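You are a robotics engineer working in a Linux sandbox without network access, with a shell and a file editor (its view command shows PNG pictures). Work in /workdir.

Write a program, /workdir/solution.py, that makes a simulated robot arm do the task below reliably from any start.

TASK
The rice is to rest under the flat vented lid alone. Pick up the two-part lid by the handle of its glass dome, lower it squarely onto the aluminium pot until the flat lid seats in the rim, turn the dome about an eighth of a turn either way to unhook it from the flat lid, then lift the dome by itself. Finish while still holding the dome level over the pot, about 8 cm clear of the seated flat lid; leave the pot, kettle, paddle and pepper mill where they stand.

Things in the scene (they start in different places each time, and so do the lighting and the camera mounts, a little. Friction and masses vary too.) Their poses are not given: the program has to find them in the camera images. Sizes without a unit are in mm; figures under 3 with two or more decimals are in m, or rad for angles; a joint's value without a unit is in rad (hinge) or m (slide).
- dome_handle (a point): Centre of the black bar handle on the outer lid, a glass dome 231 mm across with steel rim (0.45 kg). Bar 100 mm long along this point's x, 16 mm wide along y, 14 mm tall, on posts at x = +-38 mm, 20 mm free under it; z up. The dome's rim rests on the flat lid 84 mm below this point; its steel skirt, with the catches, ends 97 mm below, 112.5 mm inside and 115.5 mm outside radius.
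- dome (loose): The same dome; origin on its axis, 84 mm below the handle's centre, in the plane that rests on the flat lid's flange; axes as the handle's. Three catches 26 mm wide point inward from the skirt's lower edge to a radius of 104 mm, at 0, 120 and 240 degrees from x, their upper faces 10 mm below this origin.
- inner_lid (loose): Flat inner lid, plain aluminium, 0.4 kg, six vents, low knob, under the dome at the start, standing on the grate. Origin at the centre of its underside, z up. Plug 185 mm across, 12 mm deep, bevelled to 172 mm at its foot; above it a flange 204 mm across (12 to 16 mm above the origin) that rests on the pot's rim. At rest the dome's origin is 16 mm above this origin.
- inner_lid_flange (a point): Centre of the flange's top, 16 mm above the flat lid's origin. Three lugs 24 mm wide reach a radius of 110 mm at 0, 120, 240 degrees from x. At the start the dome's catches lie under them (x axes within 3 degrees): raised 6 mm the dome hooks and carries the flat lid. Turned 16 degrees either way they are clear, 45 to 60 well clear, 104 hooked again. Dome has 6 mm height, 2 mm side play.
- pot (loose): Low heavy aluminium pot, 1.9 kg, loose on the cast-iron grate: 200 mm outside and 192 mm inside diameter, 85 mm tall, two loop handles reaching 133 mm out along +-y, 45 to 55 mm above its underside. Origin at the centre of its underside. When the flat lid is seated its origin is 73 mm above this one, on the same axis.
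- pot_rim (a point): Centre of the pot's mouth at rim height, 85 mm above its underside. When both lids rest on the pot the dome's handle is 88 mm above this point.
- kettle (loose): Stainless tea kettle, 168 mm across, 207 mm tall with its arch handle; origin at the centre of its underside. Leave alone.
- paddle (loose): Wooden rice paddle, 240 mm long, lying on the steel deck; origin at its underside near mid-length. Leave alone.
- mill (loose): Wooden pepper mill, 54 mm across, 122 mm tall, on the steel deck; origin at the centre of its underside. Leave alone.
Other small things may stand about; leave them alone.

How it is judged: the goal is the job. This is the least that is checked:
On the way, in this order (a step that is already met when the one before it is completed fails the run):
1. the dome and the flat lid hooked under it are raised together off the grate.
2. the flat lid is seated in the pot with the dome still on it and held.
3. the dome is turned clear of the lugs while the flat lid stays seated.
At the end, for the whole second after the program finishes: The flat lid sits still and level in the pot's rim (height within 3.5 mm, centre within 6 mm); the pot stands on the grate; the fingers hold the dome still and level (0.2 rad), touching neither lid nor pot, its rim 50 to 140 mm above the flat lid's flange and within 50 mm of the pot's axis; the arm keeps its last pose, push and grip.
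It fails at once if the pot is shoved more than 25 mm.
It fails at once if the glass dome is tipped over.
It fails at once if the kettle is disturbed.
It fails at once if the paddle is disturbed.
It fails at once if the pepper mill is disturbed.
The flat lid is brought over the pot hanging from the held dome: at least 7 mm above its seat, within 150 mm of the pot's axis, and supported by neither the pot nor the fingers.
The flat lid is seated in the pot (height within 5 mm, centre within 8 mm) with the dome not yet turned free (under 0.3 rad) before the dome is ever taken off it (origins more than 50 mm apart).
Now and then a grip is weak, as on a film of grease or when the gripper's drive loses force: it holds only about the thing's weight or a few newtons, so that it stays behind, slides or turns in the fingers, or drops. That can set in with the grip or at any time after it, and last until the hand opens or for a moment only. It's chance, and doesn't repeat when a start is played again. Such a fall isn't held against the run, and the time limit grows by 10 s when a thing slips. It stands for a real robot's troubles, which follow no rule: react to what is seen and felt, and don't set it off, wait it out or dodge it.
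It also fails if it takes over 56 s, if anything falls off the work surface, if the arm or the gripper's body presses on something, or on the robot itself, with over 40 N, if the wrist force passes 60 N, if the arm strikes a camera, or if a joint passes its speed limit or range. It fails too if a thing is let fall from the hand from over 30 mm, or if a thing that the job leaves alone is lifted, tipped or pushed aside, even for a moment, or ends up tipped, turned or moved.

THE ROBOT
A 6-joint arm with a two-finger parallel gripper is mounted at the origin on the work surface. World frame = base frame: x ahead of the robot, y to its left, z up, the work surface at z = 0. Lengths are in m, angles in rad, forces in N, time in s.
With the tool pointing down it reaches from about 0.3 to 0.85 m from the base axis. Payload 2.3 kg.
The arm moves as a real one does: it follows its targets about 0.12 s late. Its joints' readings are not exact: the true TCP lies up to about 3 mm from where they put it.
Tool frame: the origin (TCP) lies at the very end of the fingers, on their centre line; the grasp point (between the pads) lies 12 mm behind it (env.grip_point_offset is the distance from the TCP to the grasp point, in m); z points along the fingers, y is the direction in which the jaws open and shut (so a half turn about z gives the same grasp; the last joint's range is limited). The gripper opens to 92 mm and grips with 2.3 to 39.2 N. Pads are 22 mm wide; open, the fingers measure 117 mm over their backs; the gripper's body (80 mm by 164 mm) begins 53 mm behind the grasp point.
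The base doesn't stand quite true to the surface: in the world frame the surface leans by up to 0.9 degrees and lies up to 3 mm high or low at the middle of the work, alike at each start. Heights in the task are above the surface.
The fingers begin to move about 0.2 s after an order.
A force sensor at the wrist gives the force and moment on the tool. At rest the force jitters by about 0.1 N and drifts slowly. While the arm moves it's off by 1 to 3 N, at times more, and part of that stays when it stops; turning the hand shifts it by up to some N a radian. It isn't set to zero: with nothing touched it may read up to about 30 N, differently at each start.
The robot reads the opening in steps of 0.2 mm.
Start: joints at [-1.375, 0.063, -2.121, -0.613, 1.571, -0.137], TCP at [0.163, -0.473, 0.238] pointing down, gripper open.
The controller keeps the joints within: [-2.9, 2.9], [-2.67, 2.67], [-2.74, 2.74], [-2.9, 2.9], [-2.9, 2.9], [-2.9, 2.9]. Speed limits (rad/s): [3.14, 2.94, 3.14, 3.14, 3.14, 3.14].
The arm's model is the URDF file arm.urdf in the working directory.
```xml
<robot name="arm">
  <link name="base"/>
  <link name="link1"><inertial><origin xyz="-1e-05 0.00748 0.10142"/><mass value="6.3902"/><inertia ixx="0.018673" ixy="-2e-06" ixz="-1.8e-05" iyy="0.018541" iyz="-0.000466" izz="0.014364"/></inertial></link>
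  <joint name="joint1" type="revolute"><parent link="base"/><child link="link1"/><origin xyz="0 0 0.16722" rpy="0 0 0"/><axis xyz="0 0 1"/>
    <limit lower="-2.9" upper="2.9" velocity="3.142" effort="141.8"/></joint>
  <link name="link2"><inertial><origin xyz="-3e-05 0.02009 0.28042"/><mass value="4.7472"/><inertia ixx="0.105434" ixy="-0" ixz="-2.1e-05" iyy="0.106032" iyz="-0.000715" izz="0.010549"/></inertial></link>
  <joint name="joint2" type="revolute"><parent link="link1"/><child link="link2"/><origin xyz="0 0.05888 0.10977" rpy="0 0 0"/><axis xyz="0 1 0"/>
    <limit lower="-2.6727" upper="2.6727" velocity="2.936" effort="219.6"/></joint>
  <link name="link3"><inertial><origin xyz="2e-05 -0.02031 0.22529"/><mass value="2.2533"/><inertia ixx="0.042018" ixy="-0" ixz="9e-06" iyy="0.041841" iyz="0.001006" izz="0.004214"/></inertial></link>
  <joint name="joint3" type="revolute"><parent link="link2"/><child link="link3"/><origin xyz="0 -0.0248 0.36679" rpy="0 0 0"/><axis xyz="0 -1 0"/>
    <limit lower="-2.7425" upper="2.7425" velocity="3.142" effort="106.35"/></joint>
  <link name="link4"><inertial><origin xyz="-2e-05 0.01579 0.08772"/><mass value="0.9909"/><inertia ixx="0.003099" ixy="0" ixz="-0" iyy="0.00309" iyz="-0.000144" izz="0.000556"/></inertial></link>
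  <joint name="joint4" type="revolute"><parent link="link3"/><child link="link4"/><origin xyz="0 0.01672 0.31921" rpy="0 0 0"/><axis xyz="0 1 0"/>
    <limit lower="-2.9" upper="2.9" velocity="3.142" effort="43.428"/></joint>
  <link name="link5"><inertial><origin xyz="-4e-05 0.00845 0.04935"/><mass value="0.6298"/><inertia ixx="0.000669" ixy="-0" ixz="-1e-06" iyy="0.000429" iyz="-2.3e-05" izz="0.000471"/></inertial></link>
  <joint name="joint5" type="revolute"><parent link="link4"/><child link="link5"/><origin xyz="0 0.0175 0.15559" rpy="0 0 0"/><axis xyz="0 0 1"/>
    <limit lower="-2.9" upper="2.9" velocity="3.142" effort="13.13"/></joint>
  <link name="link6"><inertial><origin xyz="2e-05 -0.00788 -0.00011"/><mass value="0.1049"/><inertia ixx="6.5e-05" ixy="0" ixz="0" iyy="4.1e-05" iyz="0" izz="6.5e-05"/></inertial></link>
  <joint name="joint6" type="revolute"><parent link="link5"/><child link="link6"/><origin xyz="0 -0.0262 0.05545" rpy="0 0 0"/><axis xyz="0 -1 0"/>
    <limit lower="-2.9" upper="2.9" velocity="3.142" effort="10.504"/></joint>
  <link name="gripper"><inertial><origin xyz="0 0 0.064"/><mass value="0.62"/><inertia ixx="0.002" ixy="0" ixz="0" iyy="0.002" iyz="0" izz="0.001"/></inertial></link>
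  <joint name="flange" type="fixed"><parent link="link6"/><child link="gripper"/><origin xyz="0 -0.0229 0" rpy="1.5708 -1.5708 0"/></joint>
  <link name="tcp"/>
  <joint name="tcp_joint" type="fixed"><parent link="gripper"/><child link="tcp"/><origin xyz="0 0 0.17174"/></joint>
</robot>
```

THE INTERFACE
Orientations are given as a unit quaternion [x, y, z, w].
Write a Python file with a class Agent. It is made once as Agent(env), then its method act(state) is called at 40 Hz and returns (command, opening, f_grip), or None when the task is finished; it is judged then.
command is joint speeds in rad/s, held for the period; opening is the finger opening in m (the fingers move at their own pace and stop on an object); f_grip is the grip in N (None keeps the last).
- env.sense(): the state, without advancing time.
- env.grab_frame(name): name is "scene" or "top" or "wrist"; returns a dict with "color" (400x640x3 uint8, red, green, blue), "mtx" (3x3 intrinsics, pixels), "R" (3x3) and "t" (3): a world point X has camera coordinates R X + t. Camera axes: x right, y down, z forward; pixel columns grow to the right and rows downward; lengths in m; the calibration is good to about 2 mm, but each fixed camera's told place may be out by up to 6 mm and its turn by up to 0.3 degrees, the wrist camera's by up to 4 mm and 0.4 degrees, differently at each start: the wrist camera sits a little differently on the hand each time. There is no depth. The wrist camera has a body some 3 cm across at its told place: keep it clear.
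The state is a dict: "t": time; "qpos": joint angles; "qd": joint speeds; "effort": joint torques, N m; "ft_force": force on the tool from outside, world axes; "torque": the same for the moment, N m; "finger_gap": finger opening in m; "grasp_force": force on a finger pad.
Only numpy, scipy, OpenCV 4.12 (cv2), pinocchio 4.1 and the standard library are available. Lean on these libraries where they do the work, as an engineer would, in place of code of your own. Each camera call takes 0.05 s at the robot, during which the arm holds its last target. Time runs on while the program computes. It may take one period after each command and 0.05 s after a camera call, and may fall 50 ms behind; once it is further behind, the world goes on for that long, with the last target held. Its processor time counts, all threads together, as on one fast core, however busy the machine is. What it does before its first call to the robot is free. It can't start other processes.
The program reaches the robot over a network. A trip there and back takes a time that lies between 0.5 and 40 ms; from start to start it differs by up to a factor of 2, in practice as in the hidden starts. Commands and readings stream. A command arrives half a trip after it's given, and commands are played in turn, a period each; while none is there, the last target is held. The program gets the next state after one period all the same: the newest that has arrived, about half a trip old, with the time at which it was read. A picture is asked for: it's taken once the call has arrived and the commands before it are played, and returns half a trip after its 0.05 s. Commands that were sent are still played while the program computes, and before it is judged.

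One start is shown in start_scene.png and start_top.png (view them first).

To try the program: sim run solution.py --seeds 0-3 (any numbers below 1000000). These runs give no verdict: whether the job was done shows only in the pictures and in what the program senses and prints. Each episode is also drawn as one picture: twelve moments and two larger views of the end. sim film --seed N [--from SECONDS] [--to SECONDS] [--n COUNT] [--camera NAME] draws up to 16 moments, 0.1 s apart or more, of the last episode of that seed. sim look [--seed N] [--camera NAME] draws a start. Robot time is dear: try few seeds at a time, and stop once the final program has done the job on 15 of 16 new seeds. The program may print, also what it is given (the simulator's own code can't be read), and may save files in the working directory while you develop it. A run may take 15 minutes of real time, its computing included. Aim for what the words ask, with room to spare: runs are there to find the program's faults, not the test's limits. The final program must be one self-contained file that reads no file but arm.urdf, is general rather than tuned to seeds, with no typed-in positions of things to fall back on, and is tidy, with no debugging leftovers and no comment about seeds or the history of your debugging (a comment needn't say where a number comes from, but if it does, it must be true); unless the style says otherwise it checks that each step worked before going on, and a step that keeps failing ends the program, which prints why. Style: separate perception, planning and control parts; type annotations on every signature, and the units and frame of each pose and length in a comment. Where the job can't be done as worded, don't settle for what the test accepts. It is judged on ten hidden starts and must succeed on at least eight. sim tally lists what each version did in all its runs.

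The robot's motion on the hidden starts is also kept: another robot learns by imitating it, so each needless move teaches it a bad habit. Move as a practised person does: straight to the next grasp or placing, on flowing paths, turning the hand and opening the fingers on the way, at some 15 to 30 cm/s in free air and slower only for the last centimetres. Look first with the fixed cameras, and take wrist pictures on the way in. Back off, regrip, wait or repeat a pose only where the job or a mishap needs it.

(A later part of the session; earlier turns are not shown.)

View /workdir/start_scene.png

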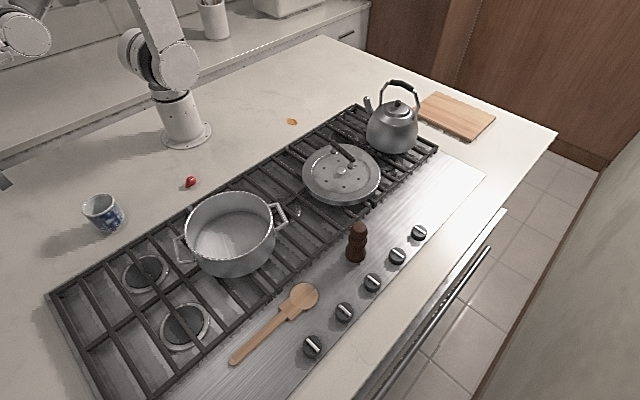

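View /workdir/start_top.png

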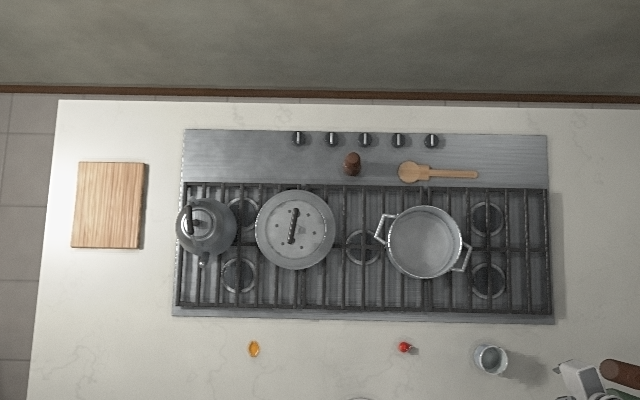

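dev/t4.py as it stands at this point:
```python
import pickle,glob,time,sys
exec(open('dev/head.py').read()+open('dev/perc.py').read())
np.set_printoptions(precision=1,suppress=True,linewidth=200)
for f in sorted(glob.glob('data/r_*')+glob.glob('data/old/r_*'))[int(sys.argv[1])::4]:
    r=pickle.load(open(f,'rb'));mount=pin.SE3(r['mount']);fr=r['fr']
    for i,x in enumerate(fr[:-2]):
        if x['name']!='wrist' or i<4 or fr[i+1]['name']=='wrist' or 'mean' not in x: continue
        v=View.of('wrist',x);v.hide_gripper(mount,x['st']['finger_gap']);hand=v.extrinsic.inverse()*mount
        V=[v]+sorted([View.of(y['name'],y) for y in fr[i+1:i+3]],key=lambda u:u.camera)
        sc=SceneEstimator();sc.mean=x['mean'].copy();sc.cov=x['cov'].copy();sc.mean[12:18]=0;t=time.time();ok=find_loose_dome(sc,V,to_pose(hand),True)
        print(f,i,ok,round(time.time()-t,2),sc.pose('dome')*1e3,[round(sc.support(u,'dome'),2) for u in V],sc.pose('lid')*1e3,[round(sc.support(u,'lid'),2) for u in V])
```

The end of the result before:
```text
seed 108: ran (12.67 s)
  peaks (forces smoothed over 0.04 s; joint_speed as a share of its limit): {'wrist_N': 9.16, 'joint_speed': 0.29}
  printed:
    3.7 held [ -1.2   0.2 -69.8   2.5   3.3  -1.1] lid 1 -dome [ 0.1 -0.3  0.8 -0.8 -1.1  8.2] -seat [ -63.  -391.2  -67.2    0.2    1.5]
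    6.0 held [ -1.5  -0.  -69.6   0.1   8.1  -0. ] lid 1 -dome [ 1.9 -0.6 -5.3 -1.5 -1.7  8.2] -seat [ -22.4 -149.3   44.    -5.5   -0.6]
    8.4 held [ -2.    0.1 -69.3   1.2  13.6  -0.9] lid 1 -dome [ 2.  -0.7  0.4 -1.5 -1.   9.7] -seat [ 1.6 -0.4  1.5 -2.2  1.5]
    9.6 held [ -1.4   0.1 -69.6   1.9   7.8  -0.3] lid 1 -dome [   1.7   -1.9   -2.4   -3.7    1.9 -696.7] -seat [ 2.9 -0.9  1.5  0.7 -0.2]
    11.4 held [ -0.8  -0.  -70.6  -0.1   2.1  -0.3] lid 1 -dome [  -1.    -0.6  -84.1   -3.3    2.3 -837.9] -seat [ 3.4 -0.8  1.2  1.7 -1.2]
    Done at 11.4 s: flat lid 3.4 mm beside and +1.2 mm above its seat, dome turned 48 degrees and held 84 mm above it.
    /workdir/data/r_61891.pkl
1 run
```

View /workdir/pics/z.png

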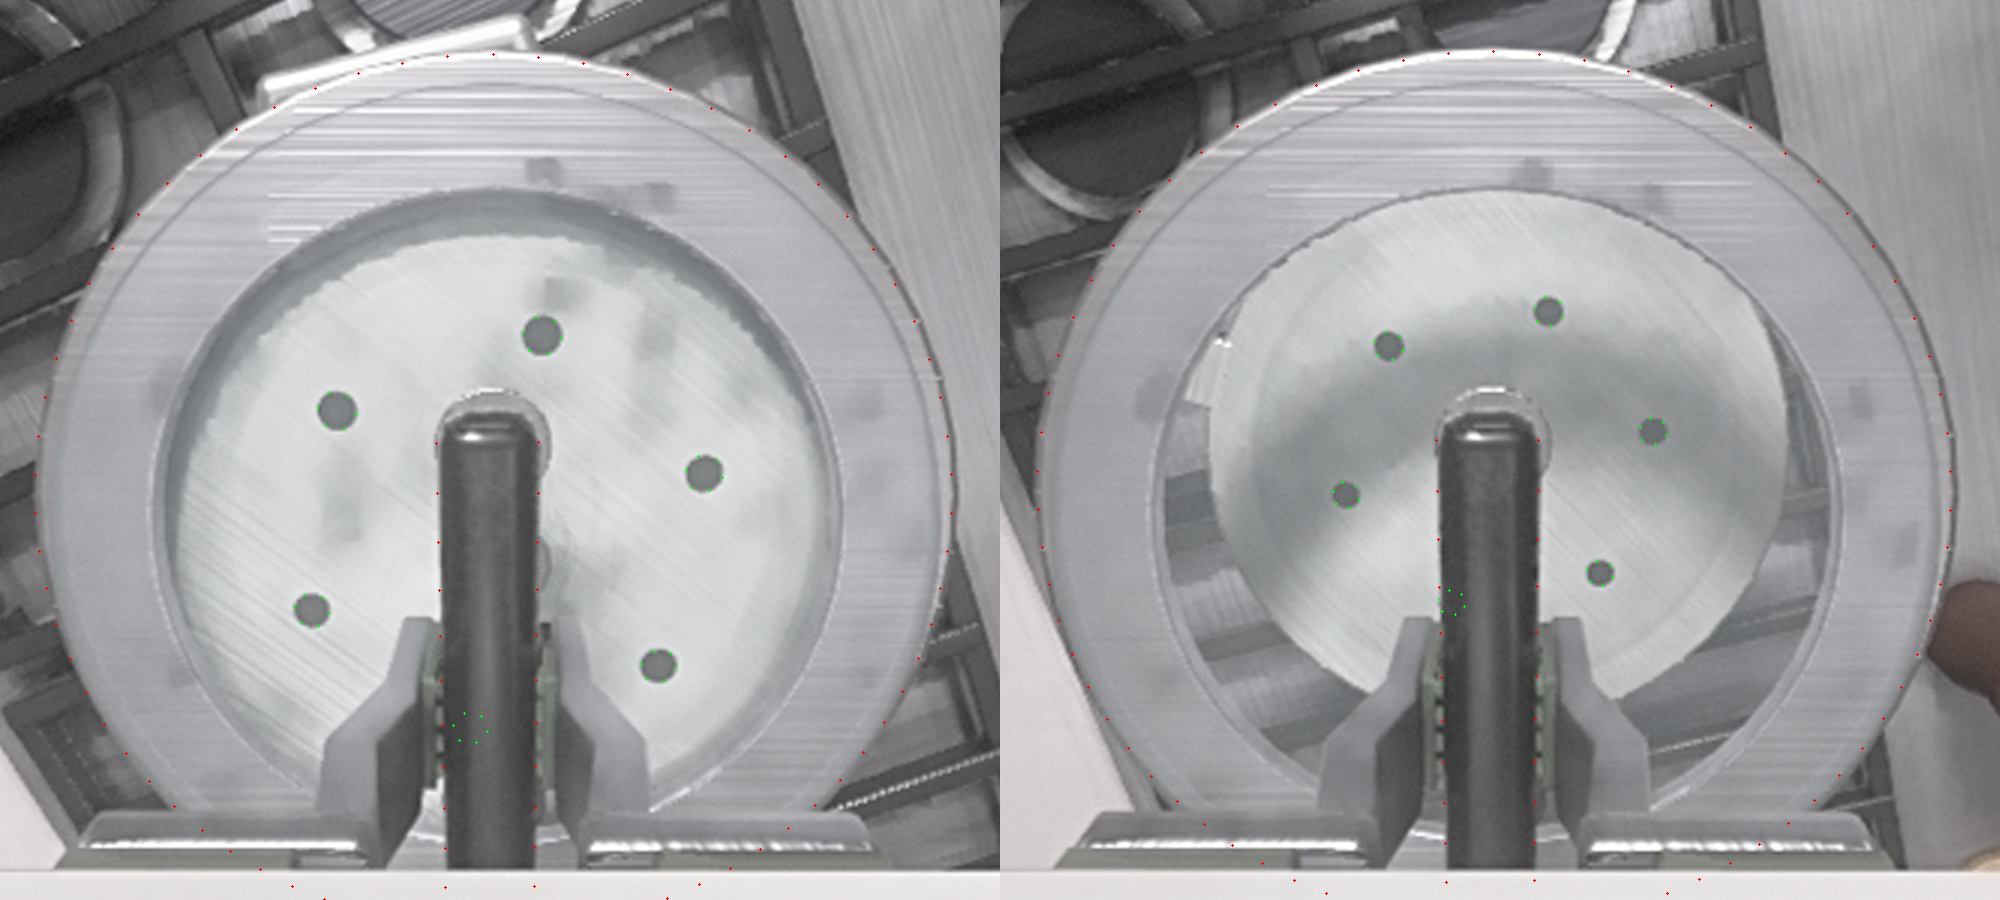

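```bash
cd /workdir; cat > dev/t7.py <<'E'
import pickle,glob,time,sys
exec(open('dev/head.py').read()+open('dev/perc.py').read())
rows=[]
for f in sorted(glob.glob('data/r_*')+glob.glob('data/old*/r_*')):
    r=pickle.load(open(f,'rb'));mount=pin.SE3(r['mount']);fr=r['fr']
    if 'mean' not in fr[0]: continue
    for i,x in enumerate(fr):
        if x['name']!='wrist' or not .014<x['st']['finger_gap']<.018: continue
        v=View.of('wrist',x);v.hide_gripper(mount,.016);hand=v.extrinsic.inverse()*mount
        sc=SceneEstimator();sc.mean=(fr[i+1]['mean'] if i+1<len(fr) else r['end']).copy();sc.cov=x['cov'].copy();e=hand.inverse()*to_se3(sc.pose('dome'))
        if abs(e.translation[2]+.0707)>.003: continue
        sc.carry_dome(hand,e,[0.0003,0.003,0.0015,0.01,0.007,0.02]);t=copy.deepcopy(sc);u=t.update([v],['dome'],.005)['dome'];s0=t.support(v,'dome');best=(0,0)
        for dz in(-.009,-.006,.006,.009,.012,.015,.018,.021):
            o=copy.deepcopy(sc);o.carry_dome(hand,pin.SE3(np.eye(3),-UP*dz)*e,[0.002,0.001,0.005,0.01,0.05,0.01]);o.update([v],['dome'],.008);h=hand.inverse()*to_se3(o.pose('dome'));d=np.linalg.norm(h.act(UP*BAR_Z)-e.act(UP*BAR_Z))
            if d>.004: best=max(best,(round(o.support(v,'dome'),2),round(d*1e3)))
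        rows.append((round(s0-best[0],2),round(float(u),2),round(s0,2),best,f,i))
print(len(rows))
for r in sorted(rows)[:14]: print(r)
print([r for r in rows if '61891' in r[4]])
E
OMP_NUM_THREADS=1 python dev/t7.py
```

```text
128
(-0.16, 0.16, 0.22, (0.38, 21), 'data/old/r_29724.pkl', 8)
(-0.14, 0.68, 0.75, (0.89, 6), 'data/old/r_89494.pkl', 7)
(-0.14, 0.68, 0.79, (0.93, 6), 'data/old/r_81598.pkl', 8)
(-0.11, 0.8, 0.85, (0.96, 6), 'data/old/r_95320.pkl', 8)
(-0.08, 0.82, 0.85, (0.93, 4), 'data/old/r_29724.pkl', 4)
(-0.08, 0.85, 0.85, (0.93, 6), 'data/old/r_40854.pkl', 10)
(-0.07, 0.77, 0.86, (0.93, 10), 'data/old2/r_11387.pkl', 9)
(-0.07, 0.82, 0.84, (0.91, 10), 'data/old/r_88185.pkl', 13)
(-0.07, 0.84, 0.89, (0.96, 5), 'data/old/r_95320.pkl', 7)
(-0.06, 0.8, 0.82, (0.88, 11), 'data/old/r_20370.pkl', 10)
(-0.06, 0.87, 0.87, (0.93, 6), 'data/old2/r_16305.pkl', 11)
(-0.05, 0.75, 0.78, (0.83, 8), 'data/old/r_29724.pkl', 12)
(-0.05, 0.77, 0.84, (0.89, 11), 'data/old2/r_11387.pkl', 7)
(-0.05, 0.82, 0.82, (0.87, 6), 'data/old/r_29724.pkl', 7)
[(0.01, 0.81, 0.87, (0.86, 11), 'data/r_61891.pkl', 4), (0.09, 0.91, 0.93, (0.84, 11), 'data/r_61891.pkl', 5), (-0.0, 0.89, 0.93, (0.93, 11), 'data/r_61891.pkl', 6), (0.07, 0.89, 0.93, (0.86, 11), 'data/r_61891.pkl', 7), (0.14, 0.83, 0.94, (0.8, 10), 'data/r_61891.pkl', 8)]
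```

```bash
cd /workdir && cat solution.py; cat dev/t7.py dev/t3.py; ls data data/old data/old2 | head -80
```

```text
"""Seat the two-part lid in the pot, twist the glass dome free and lift it off.

Parts: geometry, perception (SceneEstimator and the searches that start it),
planning (strokes of the hand), control (Arm) and the task itself (Agent).

Units are m, rad, s and N. "World" is the robot's base frame. A pose is the
6-vector (x, y, z, tilt about x, tilt about y, yaw), in the world unless said
otherwise. The hand's pose is that of the TCP with its z axis turned up, so the
hand and the dome it holds have parallel axes.
"""
from __future__ import annotations

import copy
from dataclasses import dataclass
from functools import lru_cache
from itertools import permutations
from typing import Any, Callable, Generator, Optional

import cv2
import numpy as np
import pinocchio as pin
from numpy.typing import ArrayLike
from scipy import fft

cv2.setNumThreads(1)

Array = np.ndarray

# ----------------------------------------------------------------------------
# Geometry
# ----------------------------------------------------------------------------
# Dome, in m, in its own frame (origin in the plane that rests on the flange).
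DOME_RADIUS = 0.1155
DOME_EDGE_Z = 0.005         # top edge of the steel rim, as seen in pictures
SKIRT_Z = -0.013            # lower edge of the skirt
BAR_Z = 0.084
BAR_HALF_LENGTH = 0.050
BAR_WIDTH = 0.016
HOOK_PLAY = 0.006           # the dome rises this far before it carries the flat lid
# Flat lid, in m, from the centre of its flange's top.
LID_DEPTH = 0.016           # down to the plug's foot
VENT_CIRCLE = 0.0552        # the vents, as seen in pictures
VENT_RADIUS = 0.0048
VENT_Z = -0.0022
# Pot, in m, from the centre of its rim.
POT_OUTER = 0.100
POT_INNER = 0.096
POT_HEIGHT = 0.085
SEAT_Z = 0.004              # the flange's top when the flat lid is seated

UP = np.array([0.0, 0.0, 1.0])
TOOL_FROM_HAND = pin.SE3(np.diag([1.0, -1.0, -1.0]), np.zeros(3))


def to_se3(pose: Array) -> pin.SE3:
    """Transform of a pose (m, rad), in the same frame."""
    tilt = pin.exp3(np.array([pose[3], pose[4], 0.0]))
    return pin.SE3(tilt @ pin.exp3(UP * pose[5]), np.array(pose[:3], float))


def to_pose(frame: pin.SE3) -> Array:
    """Pose (m, rad) of a transform, in the same frame."""
    axis = frame.rotation[:, 2]
    tilt = np.array([-axis[1], axis[0], 0.0])
    tilt /= np.sinc(np.arccos(np.clip(axis[2], -1.0, 1.0)) / np.pi)
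    spin = pin.exp3(-tilt) @ frame.rotation
    return np.r_[frame.translation, tilt[:2], np.arctan2(spin[1, 0], spin[0, 0])]


def along_axis(pose: Array, distance: float) -> Array:
    """The pose moved by distance (m) along its own z axis."""
    return np.r_[to_se3(pose).act(UP * distance), pose[3:]]


def wrap(angle: float, period: float) -> float:
    """The angle (rad) brought within half a period (rad) of zero."""
    return (angle + period / 2) % period - period / 2


def seat_pose(pot: Array, yaw: float) -> Array:
    """Pose of the lids, at a yaw, when they rest in this pot (both world; m, rad)."""
    return np.r_[along_axis(pot, SEAT_Z)[:5], yaw]


# ----------------------------------------------------------------------------
# Perception
# ----------------------------------------------------------------------------
MIN_SUPPORT = 0.45  # share of a visible outline that must be found to use a fit
GOOD_SUPPORT = 0.7  # and to look no further
FALLEN_SIGMA = np.array([0.02, 0.02, 0.02, 0.15, 0.15, 0.2])    # m, rad


@dataclass
class View:
    """One picture."""
    camera: str
    gray: Array         # 0..255
    hidden: Array       # non-zero where the gripper covers the picture
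    mtx: Array          # intrinsics, pixels
    extrinsic: pin.SE3  # world -> camera as told, m

    @classmethod
    def of(cls, camera: str, frame: dict[str, Array]) -> View:
        """View of a frame as env.grab_frame returns it."""
        gray = cv2.cvtColor(frame["color"], cv2.COLOR_RGB2GRAY).astype(np.float32)
        return cls(camera, gray, np.zeros(gray.shape, np.uint8), frame["mtx"],
                   pin.SE3(np.array(frame["R"]), np.array(frame["t"])))

    def pixels(self, points: Array, frame: pin.SE3) -> Array:
        """Pixels of points (..., 3; m) that frame takes into camera coordinates."""
        rays = (points @ frame.rotation.T + frame.translation) @ self.mtx.T
        return rays[..., :2] / np.maximum(rays[..., 2:], 1e-3)

    def sample(self, pixels: Array) -> Array:
        """Gray values at an (n, m, 2) array of pixels."""
        return cv2.remap(self.gray, pixels.astype(np.float32), None, cv2.INTER_LINEAR,
                         borderMode=cv2.BORDER_REPLICATE)

    def shows(self, pixels: Array) -> Array:
        """Which of the pixels (n, 2) lie in the picture and are not covered."""
        size = np.array(self.gray.shape[::-1])
        column, row = np.clip(pixels, 0, size - 1).astype(int).T
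        return np.all((pixels > 3) & (pixels < size - 4), axis=1) & (self.hidden[row, column] == 0)

    def hide_gripper(self, hand_to_camera: pin.SE3, gap: float) -> None:
        """Mark the gripper's body and the fingers, which are gap (m) apart."""
        # Each block is two rectangles (x0, x1, y0, y1, z) in the hand's frame, m.
        blocks = [[(-0.04, 0.012, -0.11, 0.11, 0.064), (-0.04, 0.012, -0.11, 0.11, 0.09)]]
        for side in (-1.0, 1.0):
            inner, tip, root = side * (gap / 2 - 0.003 + np.array([0.0, 0.016, 0.036]))
            blocks.append([(-0.014, 0.014, inner, tip, -0.003), (-0.02, 0.02, inner, root, 0.06)])
        for block in blocks:
            corners = np.array([(x, y, r[4]) for r in block for x in r[:2] for y in r[2:4]])
            hull = cv2.convexHull(self.pixels(corners, hand_to_camera).astype(np.int32))
            cv2.fillConvexPoly(self.hidden, hull, 1)


def circle_edge(radius: float, z: float, count: int, bright_inside: bool) -> Array:
    """Edge samples (count, 2, 3) of a circle about the z axis, in m.

    A sample is a point and a tangent that has the bright side on its left, seen from above.
    """
    angle = np.arange(count) * 2 * np.pi / count
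    outward = np.stack([np.cos(angle), np.sin(angle), np.zeros(count)], axis=1)
    tangent = np.cross(UP, outward) * (1.0 if bright_inside else -1.0)
    return np.stack([outward * radius + UP * z, tangent], axis=1)


def bar_edge(eye: Array) -> Array:
    """Edge samples of the black bar's flanks seen from eye; both in the dome's frame, m.

    Its ends are left out: highlights make their outline unreliable.
    """
    across = np.array([0.0, eye[2] - BAR_Z, -eye[1]])
    across *= BAR_WIDTH / 2 / np.linalg.norm(across)
    return np.array([(side * across + (x, 0.0, BAR_Z), (side, 0.0, 0.0)) for side in (-1.0, 1.0)
                     for x in np.linspace(-0.9, 0.9, 12) * BAR_HALF_LENGTH])


# Outlines, each in its own body's frame, m.
DOME_EDGE = circle_edge(DOME_RADIUS - 0.0003, DOME_EDGE_Z, 72, True)
SKIRT_EDGE = circle_edge(DOME_RADIUS, SKIRT_Z, 72, True)
POT_EDGE = np.concatenate([circle_edge(POT_OUTER, 0.0, 60, True),
                           circle_edge(POT_INNER, 0.0, 60, False)])
VENTS = circle_edge(VENT_CIRCLE, VENT_Z, 6, False)[:, 0, [1, 0, 2]]     # centres, in turn
VENT_EDGE = np.concatenate([circle_edge(VENT_RADIUS, 0.0, 6, False) + (vent, np.zeros(3))
                            for vent in VENTS])


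def outline(body: str, eye: Array) -> Array:
    """Edge samples of a body seen from eye; both in the body's frame, m."""
    if body == "dome":
        sight = eye - SKIRT_EDGE[:, 0]
        facing = np.sum(sight[:, :2] * SKIRT_EDGE[:, 0, :2], axis=1) / np.linalg.norm(sight, axis=1)
        return np.concatenate([DOME_EDGE, SKIRT_EDGE[facing > 0.25 * DOME_RADIUS], bar_edge(eye)])
    return POT_EDGE if body == "pot" else VENT_EDGE


def project_edge(view: View, edge: Array, frame: pin.SE3) -> tuple[Array, Array]:
    """Pixels of edge samples and unit normals that point to their dark side.

    frame takes the samples (m) into camera coordinates.
    """
    pixels = view.pixels(edge[:, 0], frame)
    tangent = view.pixels(edge[:, 0] + 1e-3 * edge[:, 1], frame) - pixels
    normals = np.stack([-tangent[:, 1], tangent[:, 0]], axis=1)
    return pixels, normals / (np.linalg.norm(normals, axis=1, keepdims=True) + 1e-9)


def edge_strength(view: View, pixels: Array, normals: Array, offsets: Array) -> Array:
    """Bright-to-dark contrast (-1..1) at each offset (pixels) along each normal."""
    line = pixels[:, None] + offsets[None, :, None] * normals[:, None]
    step, side = 0.8 * normals[:, None], 0.7 * normals[:, None, ::-1] * (1, -1)
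    drop = sum(view.sample(line + s - step) - view.sample(line + s + step) for s in (side, -side))
    return drop / (np.abs(drop) + 40.0)


def edge_score(view: View, edge: Array, frame: pin.SE3, slack: float = 1.0) -> float:
    """Mean contrast found within slack (pixels) of edge samples; frame as in project_edge."""
    pixels, normals = project_edge(view, edge, frame)
    strength = edge_strength(view, pixels, normals, np.linspace(-slack, slack, 3))
    return float(np.mean(strength.max(axis=1) * view.shows(pixels)))


class SceneEstimator:
    """Iterated Kalman filter over the bodies' poses and the errors of the told camera poses.

    Bodies (world): "pot" is the centre of the rim, "dome" the dome's origin and "lid" the
    centre of the flange's top. A camera's error is a shift (m) and a turn (rad) in its own
    frame; "jitter" is the part of the wrist camera's error that is new in every picture.
    """
    NAMES = ("pot", "dome", "lid", "top", "scene", "wrist", "jitter")
    CAMERA_SIGMA = {"top": (0.0035, 0.003), "scene": (0.0035, 0.003),
                    "wrist": (0.002, 0.004), "jitter": (0.0007, 0.0015)}    # m, rad
    EDGE_SIGMA = 1.2    # pixels; generous, as neighbouring samples err alike

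    def __init__(self) -> None:
        self.index = {name: slice(6 * i, 6 * i + 6) for i, name in enumerate(self.NAMES)}
        self.mean = np.zeros(6 * len(self.NAMES))
        self.cov = np.eye(len(self.mean))
        for name, sigma in self.CAMERA_SIGMA.items():
            self.reset(name, np.zeros(6), np.repeat(sigma, 3))

    def pose(self, body: str) -> Array:
        """Estimated pose of a body (world; m, rad)."""
        return self.mean[self.index[body]].copy()

    def reset(self, name: str, pose: Array, sigma: ArrayLike) -> None:
        """Forget an entry and start it again from pose, with deviations sigma (m, rad)."""
        block = self.index[name]
        self.mean[block] = pose
        self.cov[block, :] = 0.0
        self.cov[:, block] = 0.0
        self.cov[block, block] = np.diag(np.square(sigma))

    def constrain(self, rows: Array, surprise: Array, sigma: ArrayLike) -> None:
        """Use that rows @ mean should change by surprise, give or take sigma (m or rad)."""
        spread = rows @ self.cov @ rows.T + np.diag(np.square(sigma))
        gain = self.cov @ rows.T @ np.linalg.inv(spread)
        self.mean += gain @ surprise
        self.cov -= gain @ rows @ self.cov

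    def carry_dome(self, hand: pin.SE3, dome_in_hand: pin.SE3, slack: ArrayLike) -> None:
        """Move the dome to its place in a hand (world, m), keeping what is known of it.

        slack (m, rad) is how far the bar may have shifted along and turned about the hand's
        axes. The pads centre the bar and hold it square.
        """
        block, dome = self.index["dome"], hand * dome_in_hand
        turn = dome.rotation @ to_se3(self.pose("dome")).rotation.T
        moved = np.eye(len(self.mean))
        moved[block, block] = np.kron(np.eye(2), turn)
        self.mean[block] = to_pose(dome)
        self.cov = moved @ self.cov @ moved.T
        from_bar = np.kron(np.eye(2), hand.rotation)
        from_bar[:3, 3:] = hand.rotation @ pin.skew(UP * BAR_Z)
        self.cov[block, block] += from_bar @ np.diag(np.square(slack)) @ from_bar.T
        rows = np.zeros((3, len(self.mean)))
        rows[:, block] = np.linalg.inv(from_bar)[[1, 3, 5]]
        askew = np.r_[dome_in_hand.act(UP * BAR_Z)[1], to_pose(dome_in_hand)[[3, 5]]]
        self.constrain(rows, -askew, [0.0005, 0.006, 0.006])

    def loosen(self, body: str, sigma: ArrayLike) -> None:
        """Allow for a body having moved by about sigma (m, rad)."""
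        self.cov[self.index[body], self.index[body]] += np.diag(np.square(sigma))

    def extrinsic(self, view: View) -> pin.SE3:
        """Corrected transform world -> camera, m."""
        error = self.pose(view.camera) + (self.pose("jitter") if view.camera == "wrist" else 0.0)
        return pin.SE3(pin.exp3(error[3:]), error[:3]) * view.extrinsic

    def rest_dome(self, height: float) -> None:
        """Use that the dome lies parallel to the pot's rim, height (m) above its plane."""
        pot, dome = self.index["pot"].start, self.index["dome"].start
        dx, dy, _ = self.pose("dome")[:3] - self.pose("pot")[:3]
        rows = np.zeros((3, len(self.mean)))
        rows[0, [dome + 2, pot + 2, pot + 3, pot + 4]] = 1.0, -1.0, -dy, dx
        rows[1, [dome + 3, pot + 3]] = 1.0, -1.0
        rows[2, [dome + 4, pot + 4]] = 1.0, -1.0
        wanted = np.array([height, 0.0, 0.0])
        self.constrain(rows, wanted - rows @ self.mean, [0.0007, 0.002, 0.002])

    def support(self, view: View, body: str) -> float:
        """The share of a body's visible outline that lies where it is estimated to be."""
        _, miss, quality = self._match(view, body, 0.0, 2.0)
        return float(np.sum((quality > 0) & (np.abs(miss) < 1.2)) / max(len(miss), 16))

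    def update(self, views: list[View], bodies: list[str], reach: float,
               windows: tuple[float, ...] = (3.0, 3.0, 2.0, 1.5)) -> dict[str, float]:
        """Fit bodies to views, looking up to reach (m) from where they are expected.

        windows (pixels) limit each sample's search for its edge, round by round.
        Returns each body's support: the share of its visible outline that was found.
        A body with too little support leaves no trace in the estimate.
        """
        self.reset("jitter", np.zeros(6), np.repeat(self.CAMERA_SIGMA["jitter"], 3))
        prior, information = self.mean.copy(), np.linalg.inv(self.cov)
        for index, window in enumerate(windows):
            matches = [(body, *self._match(view, body, 0.0 if index else reach, window))
                       for view in views for body in bodies]
            jacobian, miss, quality = (np.concatenate([m[k] for m in matches]) for k in (1, 2, 3))
            step, weight = np.zeros(len(prior)), quality
            for _ in range(4):
                weighted = jacobian.T * weight / self.EDGE_SIGMA ** 2
                hessian = information + weighted @ jacobian
                step = np.linalg.solve(hessian, weighted @ miss + information @ (prior - self.mean))
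                weight = quality / (1.0 + ((miss - jacobian @ step) / (window / 2.5)) ** 2)
            self.mean += step
        owner = np.concatenate([[m[0]] * len(m[2]) for m in matches])
        found = (quality > 0) & (np.abs(miss - jacobian @ step) < 1.0)
< truncated lines 311-963 >
...      self.find_lid_or_assume(view, along_axis(self.scene.pose("dome"), -EASE))
            if self.lid_seated():
                return
            print("The flat lid has not gone down into the rim.")
            self.scene.loosen("pot", POT_KNOCK)
        raise Failure("the flat lid does not seat in the pot")

    def carry(self) -> Steps:
        """Lift the lids and swing them over the pot, with a look at both on the way.

        Returns the pose (world; m, rad) at which the dome is to come to rest.
        """
        scene, path = self.scene, self.path
        height = RIM_CLEARANCE + LID_DEPTH - SEAT_Z + HOOK_PLAY
        rest = seat_pose(scene.pose("pot"), path.goal()[5])
        goal = hand_pose(along_axis(rest, height), self.held)
        distance = np.linalg.norm((scene.pose("dome") - rest)[:2])
        detour = distance < 0.8 * POT_VIEW
        if detour:
            aside = (self.home - rest) * XY
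            goal += aside / np.linalg.norm(aside) * 0.8 * POT_VIEW
        plan_lift(path, goal, HOOK_PLAY + 0.002, distance - 2 * DOME_RADIUS - 0.02)
        yield from self.until(lambda: path.time_left() < 0.1 or (
            not detour and path.way_left() < POT_VIEW and goal[2] - path.pose[2] < 0.002))
        view = self.look_at_held_dome()
        scene.update([view], ["pot"], 0.02)
        hanging = along_axis(scene.pose("dome"), -HOOK_PLAY)
        if not self.find_lid_or_assume(view, hanging) and not self.feels_both_lids():
            yield from self.give_up("the flat lid does not hang under the dome")
        # The plug and the catches have about equal room, so they share the lids' side play.
        play = np.clip((scene.pose("lid") - hanging) * XY, -0.005, 0.005)
        rest = seat_pose(scene.pose("pot"), rest[5]) - play / 2
        path.steer(hand_pose(along_axis(rest, height), self.held), 0.6)
        yield from self.until(lambda: path.time_left() < 0.4)
        return rest

    def lower(self, rest: Array) -> Steps:
        """Lower the dome towards its pose at rest (world; m, rad), feeling for the touch.

        Once the wrist is rid of more than the flat lid's weight, the dome has touched down;
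        it is then eased up so that it neither rests on the flat lid nor carries it.
        """
        arm, path = self.arm, self.path
        bottom = hand_pose(rest, self.held)
        hanging = arm.lift_force(24)
        path.steer(bottom + Z * (LID_DEPTH + HOOK_PLAY), 0.7)
        yield from self.until(lambda: path.time_left() < 0.25
                              or arm.lift_force(2) - hanging > TOUCH_LOAD)
        while (relief := arm.lift_force(2) - hanging) < TOUCH_LOAD:
            height = path.goal()[2] - bottom[2]
            if height < -0.012:
                yield from self.give_up("the dome finds nothing to rest on")
            speed = 0.03 if height > HOOK_PLAY and relief < 2.5 else 0.012
            path.add(-Z * speed * PERIOD, 0.1)
            yield from self.tick()
        path.brake(PERIOD)
        path.add(Z * (arm.hand().translation[2] + EASE - path.goal()[2]), 0.2)
        self.eased = True
        yield from self.until(lambda: not path.strokes)

    def unhook(self) -> Steps:
        """Turn the dome clear of the lugs, keeping it centred on the flat lid."""
        scene, path = self.scene, self.path

        def centred(yaw: float, height: float) -> Array:
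            """Hand pose at a height that centres the dome at a yaw (all world; m, rad)."""
            dome = np.r_[scene.pose("lid")[:3], scene.pose("pot")[3:5], yaw]
            return hand_pose(dome, self.held) * (1 - Z) + Z * height

        self.check_grip()
        if abs(self.twist()) > FREE or not self.dome_on_lid():
            return
        height = path.goal()[2] + (0.0 if self.eased else EASE)
        self.twisted = True
        for _ in range(MAX_TRIES):
            turn = (-TWIST if self.twist() < -HOOKED else TWIST) - self.twist()
            yaw = scene.pose("dome")[5] + turn
            path.steer(centred(yaw, height))
            yield from self.until(lambda: path.time_left() < 0.3)
            view = self.look_at_held_dome()
            # The flat lid can only have stayed, or have been dragged the same way.
            find_lid(scene, view, scene.pose("lid") + (0, 0, 0, 0, 0, 0.4 * turn))
            self.check_grip()
            if abs(self.twist()) > FREE:
                path.steer(centred(yaw, height))
                yield from self.until(lambda: path.time_left() < 0.1)
                return
            print("The flat lid has turned along with the dome; setting the dome lower.")
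            height -= 0.75 * EASE
        raise Failure("the flat lid keeps turning along with the dome")

    def lift_dome(self) -> Steps:
        """Raise the dome, level, over the pot, and return whether it is held there alone.

        If not, it is set back on the pot.
        """
        scene, path = self.scene, self.path
        lid = scene.pose("lid")
        rest = np.r_[lid[:3], scene.pose("pot")[3:5], path.goal()[5]]
        plan_lift(path, hand_pose(along_axis(rest, FINAL_LIFT), self.held), 0.012, 0.0)
        yield from self.finish_strokes()
        view = self.look_at_held_dome()
        yield from self.tick()
        hanging = along_axis(scene.pose("dome"), -HOOK_PLAY)
        if not find_lid(scene, view, lid) and not find_lid(scene, view, hanging):
            yield from self.give_up("the flat lid is to be seen neither in the pot nor in the dome")
        if self.lid_seated() and self.grip_is_sound():
            return True
        print("The grip has given, or the flat lid has left its seat; setting the dome back.")
        yaw = scene.pose("lid")[5]
        yield from self.lower(rest)
        self.find_lid_or_assume(self.look_at_held_dome(), np.r_[rest[:5], yaw])
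        return False

    def let_go_and_look(self) -> Steps:
        """Open the hand, draw it up a little, and find the dome again."""
        arm, scene, path = self.arm, self.scene, self.path
        self.holding = False
        arm.opening = OPENING
        path.brake(0.15)
        if arm.has_bar():
            yield from self.until(lambda: arm.state["finger_gap"] > OPENING - 0.015, 0.8)
        scene.loosen("pot", POT_KNOCK)
        near = to_pose(arm.hand())
        path.steer(along_axis(path.goal(), 0.03))
        face_on = False
        for _ in range(MAX_LOOKS):
            yield from self.finish_strokes()
            views = [self.look(camera) for camera in CAMERAS]
            if not find_loose_dome(scene, views, near, hooked=not self.twisted):
                path.steer(path.goal() + Z * 0.05)
                continue
            near = scene.pose("dome")
            if face_on or np.hypot(*near[3:5]) < 0.15:
                return
            # A leaning dome is measured again, face on, on the way to its bar.
            plan_reach(path, along_axis(grasp_pose(near), 0.06))
            face_on = True
        raise Failure("the dome is not to be seen")

    # What is seen and felt

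    def look(self, camera: str) -> View:
        """Take a picture."""
        view = View.of(camera, self.env.grab_frame(camera))
        if camera == "wrist":
            view.hide_gripper(self.mount, self.arm.state["finger_gap"])
        return view

    def look_at_held_dome(self) -> View:
        """Take a wrist picture and measure from it how the dome sits in the hand."""
        view = self.look("wrist")
        hand = view.extrinsic.inverse() * self.mount
        self.held = find_held_dome(self.scene, view, hand, self.held)
        return view

    def find_lid_or_assume(self, view: View, guess: Array) -> bool:
        """Whether the flat lid is seen near guess (world; m, rad); if not, the guess stands."""
        seen = find_lid(self.scene, view, guess)
        if not seen:
            self.scene.reset("lid", guess, FALLEN_SIGMA)
        return seen

    def feels_both_lids(self) -> bool:
        """Whether more than the dome's weight hangs from the hand."""
        return self.unloaded - self.arm.lift_force(12) > TOUCH_LOAD

    def dome_on_lid(self) -> bool:
        """Whether the dome was last seen down over the flat lid's flange."""
        off = self.scene.pose("dome") - self.scene.pose("lid")
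        return np.hypot(*off[:2]) < 0.01 and off[2] < HOOK_PLAY + 0.004

    def twist(self) -> float:
        """The dome's turn (rad) from the nearest hooked position on the flat lid."""
        return wrap(self.scene.pose("dome")[5] - self.scene.pose("lid")[5], 2 * np.pi / 3)

    def lid_seated(self) -> bool:
        """Whether the flat lid was last seen level and down in the pot's rim."""
        off = self.scene.pose("lid") - seat_pose(self.scene.pose("pot"), 0.0)
        return np.hypot(*off[:2]) < 0.012 and abs(off[2]) < 0.0055 and np.hypot(*off[3:5]) < 0.04

    def grip_is_sound(self) -> bool:
        """Whether the grip is firm and the bar still lies where it was gripped."""
        slide = np.linalg.norm(self.held.act(UP * BAR_Z) - self.gripped.act(UP * BAR_Z))
        pivot = abs(to_pose(self.held)[4] - to_pose(self.gripped)[4])
        return self.arm.grips_firmly() and slide < 0.004 and pivot < 0.1

    def check_grip(self) -> None:
        """Call for a new grip if this one has given; the dome must be down."""
        if not self.grip_is_sound():
            raise Mishap("the grip has weakened or the bar has moved in it")

    def report(self) -> None:
        """Print the end state as the last picture shows it."""
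        dome, lid = self.scene.pose("dome"), self.scene.pose("lid")
        off = 1e3 * (lid - seat_pose(self.scene.pose("pot"), 0.0))
        print(f"Done at {self.arm.state['t']:.1f} s: flat lid {np.hypot(*off[:2]):.1f} mm beside "
              f"and {off[2]:+.1f} mm above its seat, dome turned {np.degrees(self.twist()):.0f} "
              f"degrees and held {1e3 * (dome[2] - lid[2]):.0f} mm above it.")

    # Letting time pass

    def tick(self) -> Steps:
        """Follow the path for one period, watching the grip."""
        yield self.arm.command(self.path.advance())
        if self.holding and not self.arm.has_bar():
            raise Mishap("the dome has slipped out of the fingers")

    def until(self, done: Callable[[], bool], limit: float = 10.0) -> Steps:
        """Follow the path until done() holds, for limit (s) at the most."""
        end = self.path.clock + limit
        while not done() and self.path.clock < end:
            yield from self.tick()

    def finish_strokes(self) -> Steps:
        """Follow the path to its end and let the arm catch up."""
        yield from self.until(lambda: False, self.path.time_left() + LAG)

    def give_up(self, reason: str) -> Steps:
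        """Stop and end the job, unless the reason turns out to be a slip under way."""
        self.path.brake(0.3)
        yield from self.finish_strokes()
        raise Failure(reason)
import pickle,glob,time,sys
exec(open('dev/head.py').read()+open('dev/perc.py').read())
rows=[]
for f in sorted(glob.glob('data/r_*')+glob.glob('data/old*/r_*')):
    r=pickle.load(open(f,'rb'));mount=pin.SE3(r['mount']);fr=r['fr']
    if 'mean' not in fr[0]: continue
    for i,x in enumerate(fr):
        if x['name']!='wrist' or not .014<x['st']['finger_gap']<.018: continue
        v=View.of('wrist',x);v.hide_gripper(mount,.016);hand=v.extrinsic.inverse()*mount
        sc=SceneEstimator();sc.mean=(fr[i+1]['mean'] if i+1<len(fr) else r['end']).copy();sc.cov=x['cov'].copy();e=hand.inverse()*to_se3(sc.pose('dome'))
        if abs(e.translation[2]+.0707)>.003: continue
        sc.carry_dome(hand,e,[0.0003,0.003,0.0015,0.01,0.007,0.02]);t=copy.deepcopy(sc);u=t.update([v],['dome'],.005)['dome'];s0=t.support(v,'dome');best=(0,0)
        for dz in(-.009,-.006,.006,.009,.012,.015,.018,.021):
            o=copy.deepcopy(sc);o.carry_dome(hand,pin.SE3(np.eye(3),-UP*dz)*e,[0.002,0.001,0.005,0.01,0.05,0.01]);o.update([v],['dome'],.008);h=hand.inverse()*to_se3(o.pose('dome'));d=np.linalg.norm(h.act(UP*BAR_Z)-e.act(UP*BAR_Z))
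            if d>.004: best=max(best,(round(o.support(v,'dome'),2),round(d*1e3)))
        rows.append((round(s0-best[0],2),round(float(u),2),round(s0,2),best,f,i))
print(len(rows))
for r in sorted(rows)[:14]: print(r)
print([r for r in rows if '61891' in r[4]])
import pickle,glob,time,sys
exec(open('dev/head.py').read()+open('dev/perc.py').read())
np.set_printoptions(precision=1,suppress=True,linewidth=200)
def est(x):
    sc=SceneEstimator();sc.mean=x['mean'].copy();sc.cov=x['cov'].copy();return sc
for f in sorted(glob.glob('data/r_'+(sys.argv[2] if len(sys.argv)>2 else '')+'*')):
    r=pickle.load(open(f,'rb'));mount=pin.SE3(r['mount']);fr=r['fr']
    for i,x in enumerate(fr):
        if x['name']!='wrist' or i==0: continue
        v=View.of('wrist',x);v.hide_gripper(mount,x['st']['finger_gap']);hand=v.extrinsic.inverse()*mount
        if x['st']['finger_gap']>.03 and 'loose' in sys.argv:
            V=[v]+([View.of(y['name'],y) for y in fr[i+1:i+3]] if i>3 else [View.of(y['name'],y) for y in fr[1:3]])
            sc=est(x);near=to_pose(hand);t=time.time();g=search_dome(sc,v,near);t1=time.time();ok=fit_loose_dome(sc,V,g,near[5])
            print(f,i,ok,round(t1-t,2),round(time.time()-t1,2),sc.pose('dome')*1e3,[round(sc.support(u,'dome'),2) for u in V],round(best_bar_yaw(sc,v,sc.pose('dome'))[0],2))
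            if not ok:
                for p in g:
                    s=est(x);out=[]
                    for used,w in(([v],(8.,6.,4.,2.)),(V,(5.,3.,2.,1.5))):
                        p[5]=best_bar_yaw(s,v,p)[1];s.reset('dome',p,FALLEN_SIGMA);out+=[p*1e3,round(s.update(used,['dome'],.008*(len(used)==1),w)['dome'],2)];p=s.pose('dome')
                    print('    ',*out,p*1e3,round(s.support(v,'dome'),2))
        if .014<x['st']['finger_gap']<.018 and 'held' in sys.argv and i in(5,8) and i+1<len(fr):
            sc=est(fr[i+1]);true=hand.inverse()*to_se3(sc.pose('dome'));o=[];t=0
            for dz,pv in((0,0),(.002,0),(.004,0),(.007,0),(.012,0),(.018,0),(0,.03),(0,-.06),(.005,.15)):
                bar=true.act(UP*BAR_Z);R=pin.exp3(np.array([0,pv,0.]));e=pin.SE3(R,bar-R@bar+UP*dz)*true
                t0=time.time();s=est(x);h=find_held_dome(s,v,hand,e);t=max(t,time.time()-t0);o.append(((to_pose(h)-to_pose(true))[[0,2,4]]*1e3).round().astype(int).tolist())
            print(f[5:12],i,round(sc.support(v,'dome'),2),o,round(t,2))
data:
a.txt
b.txt
c.txt
d.txt
e.txt
f.txt
g00.pkl
g01.pkl
g02.pkl
g03.pkl
g04.pkl
g05.pkl
g06.pkl
g07.pkl
g08.pkl
g09.pkl
g10.pkl
g11.pkl
h.txt
old
old2
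p_0.503_0.213.pkl
p_0.524_-0.156.pkl
p_0.545_-0.141.pkl
r_61891.pkl
t0.txt
t1.txt
t2.txt
t3.txt

data/old:
r_15573.pkl
r_16564.pkl
r_20370.pkl
r_25833.pkl
r_29724.pkl
r_31134.pkl
r_32887.pkl
r_36858.pkl
r_40854.pkl
r_49826.pkl
r_51114.pkl
r_56028.pkl
r_60621.pkl
r_64116.pkl
r_70600.pkl
r_81598.pkl
r_88185.pkl
r_89494.pkl
r_89776.pkl
r_95320.pkl
r_96621.pkl

data/old2:
r_11387.pkl
r_13862.pkl
r_16305.pkl
r_40802.pkl
r_56028.pkl
```

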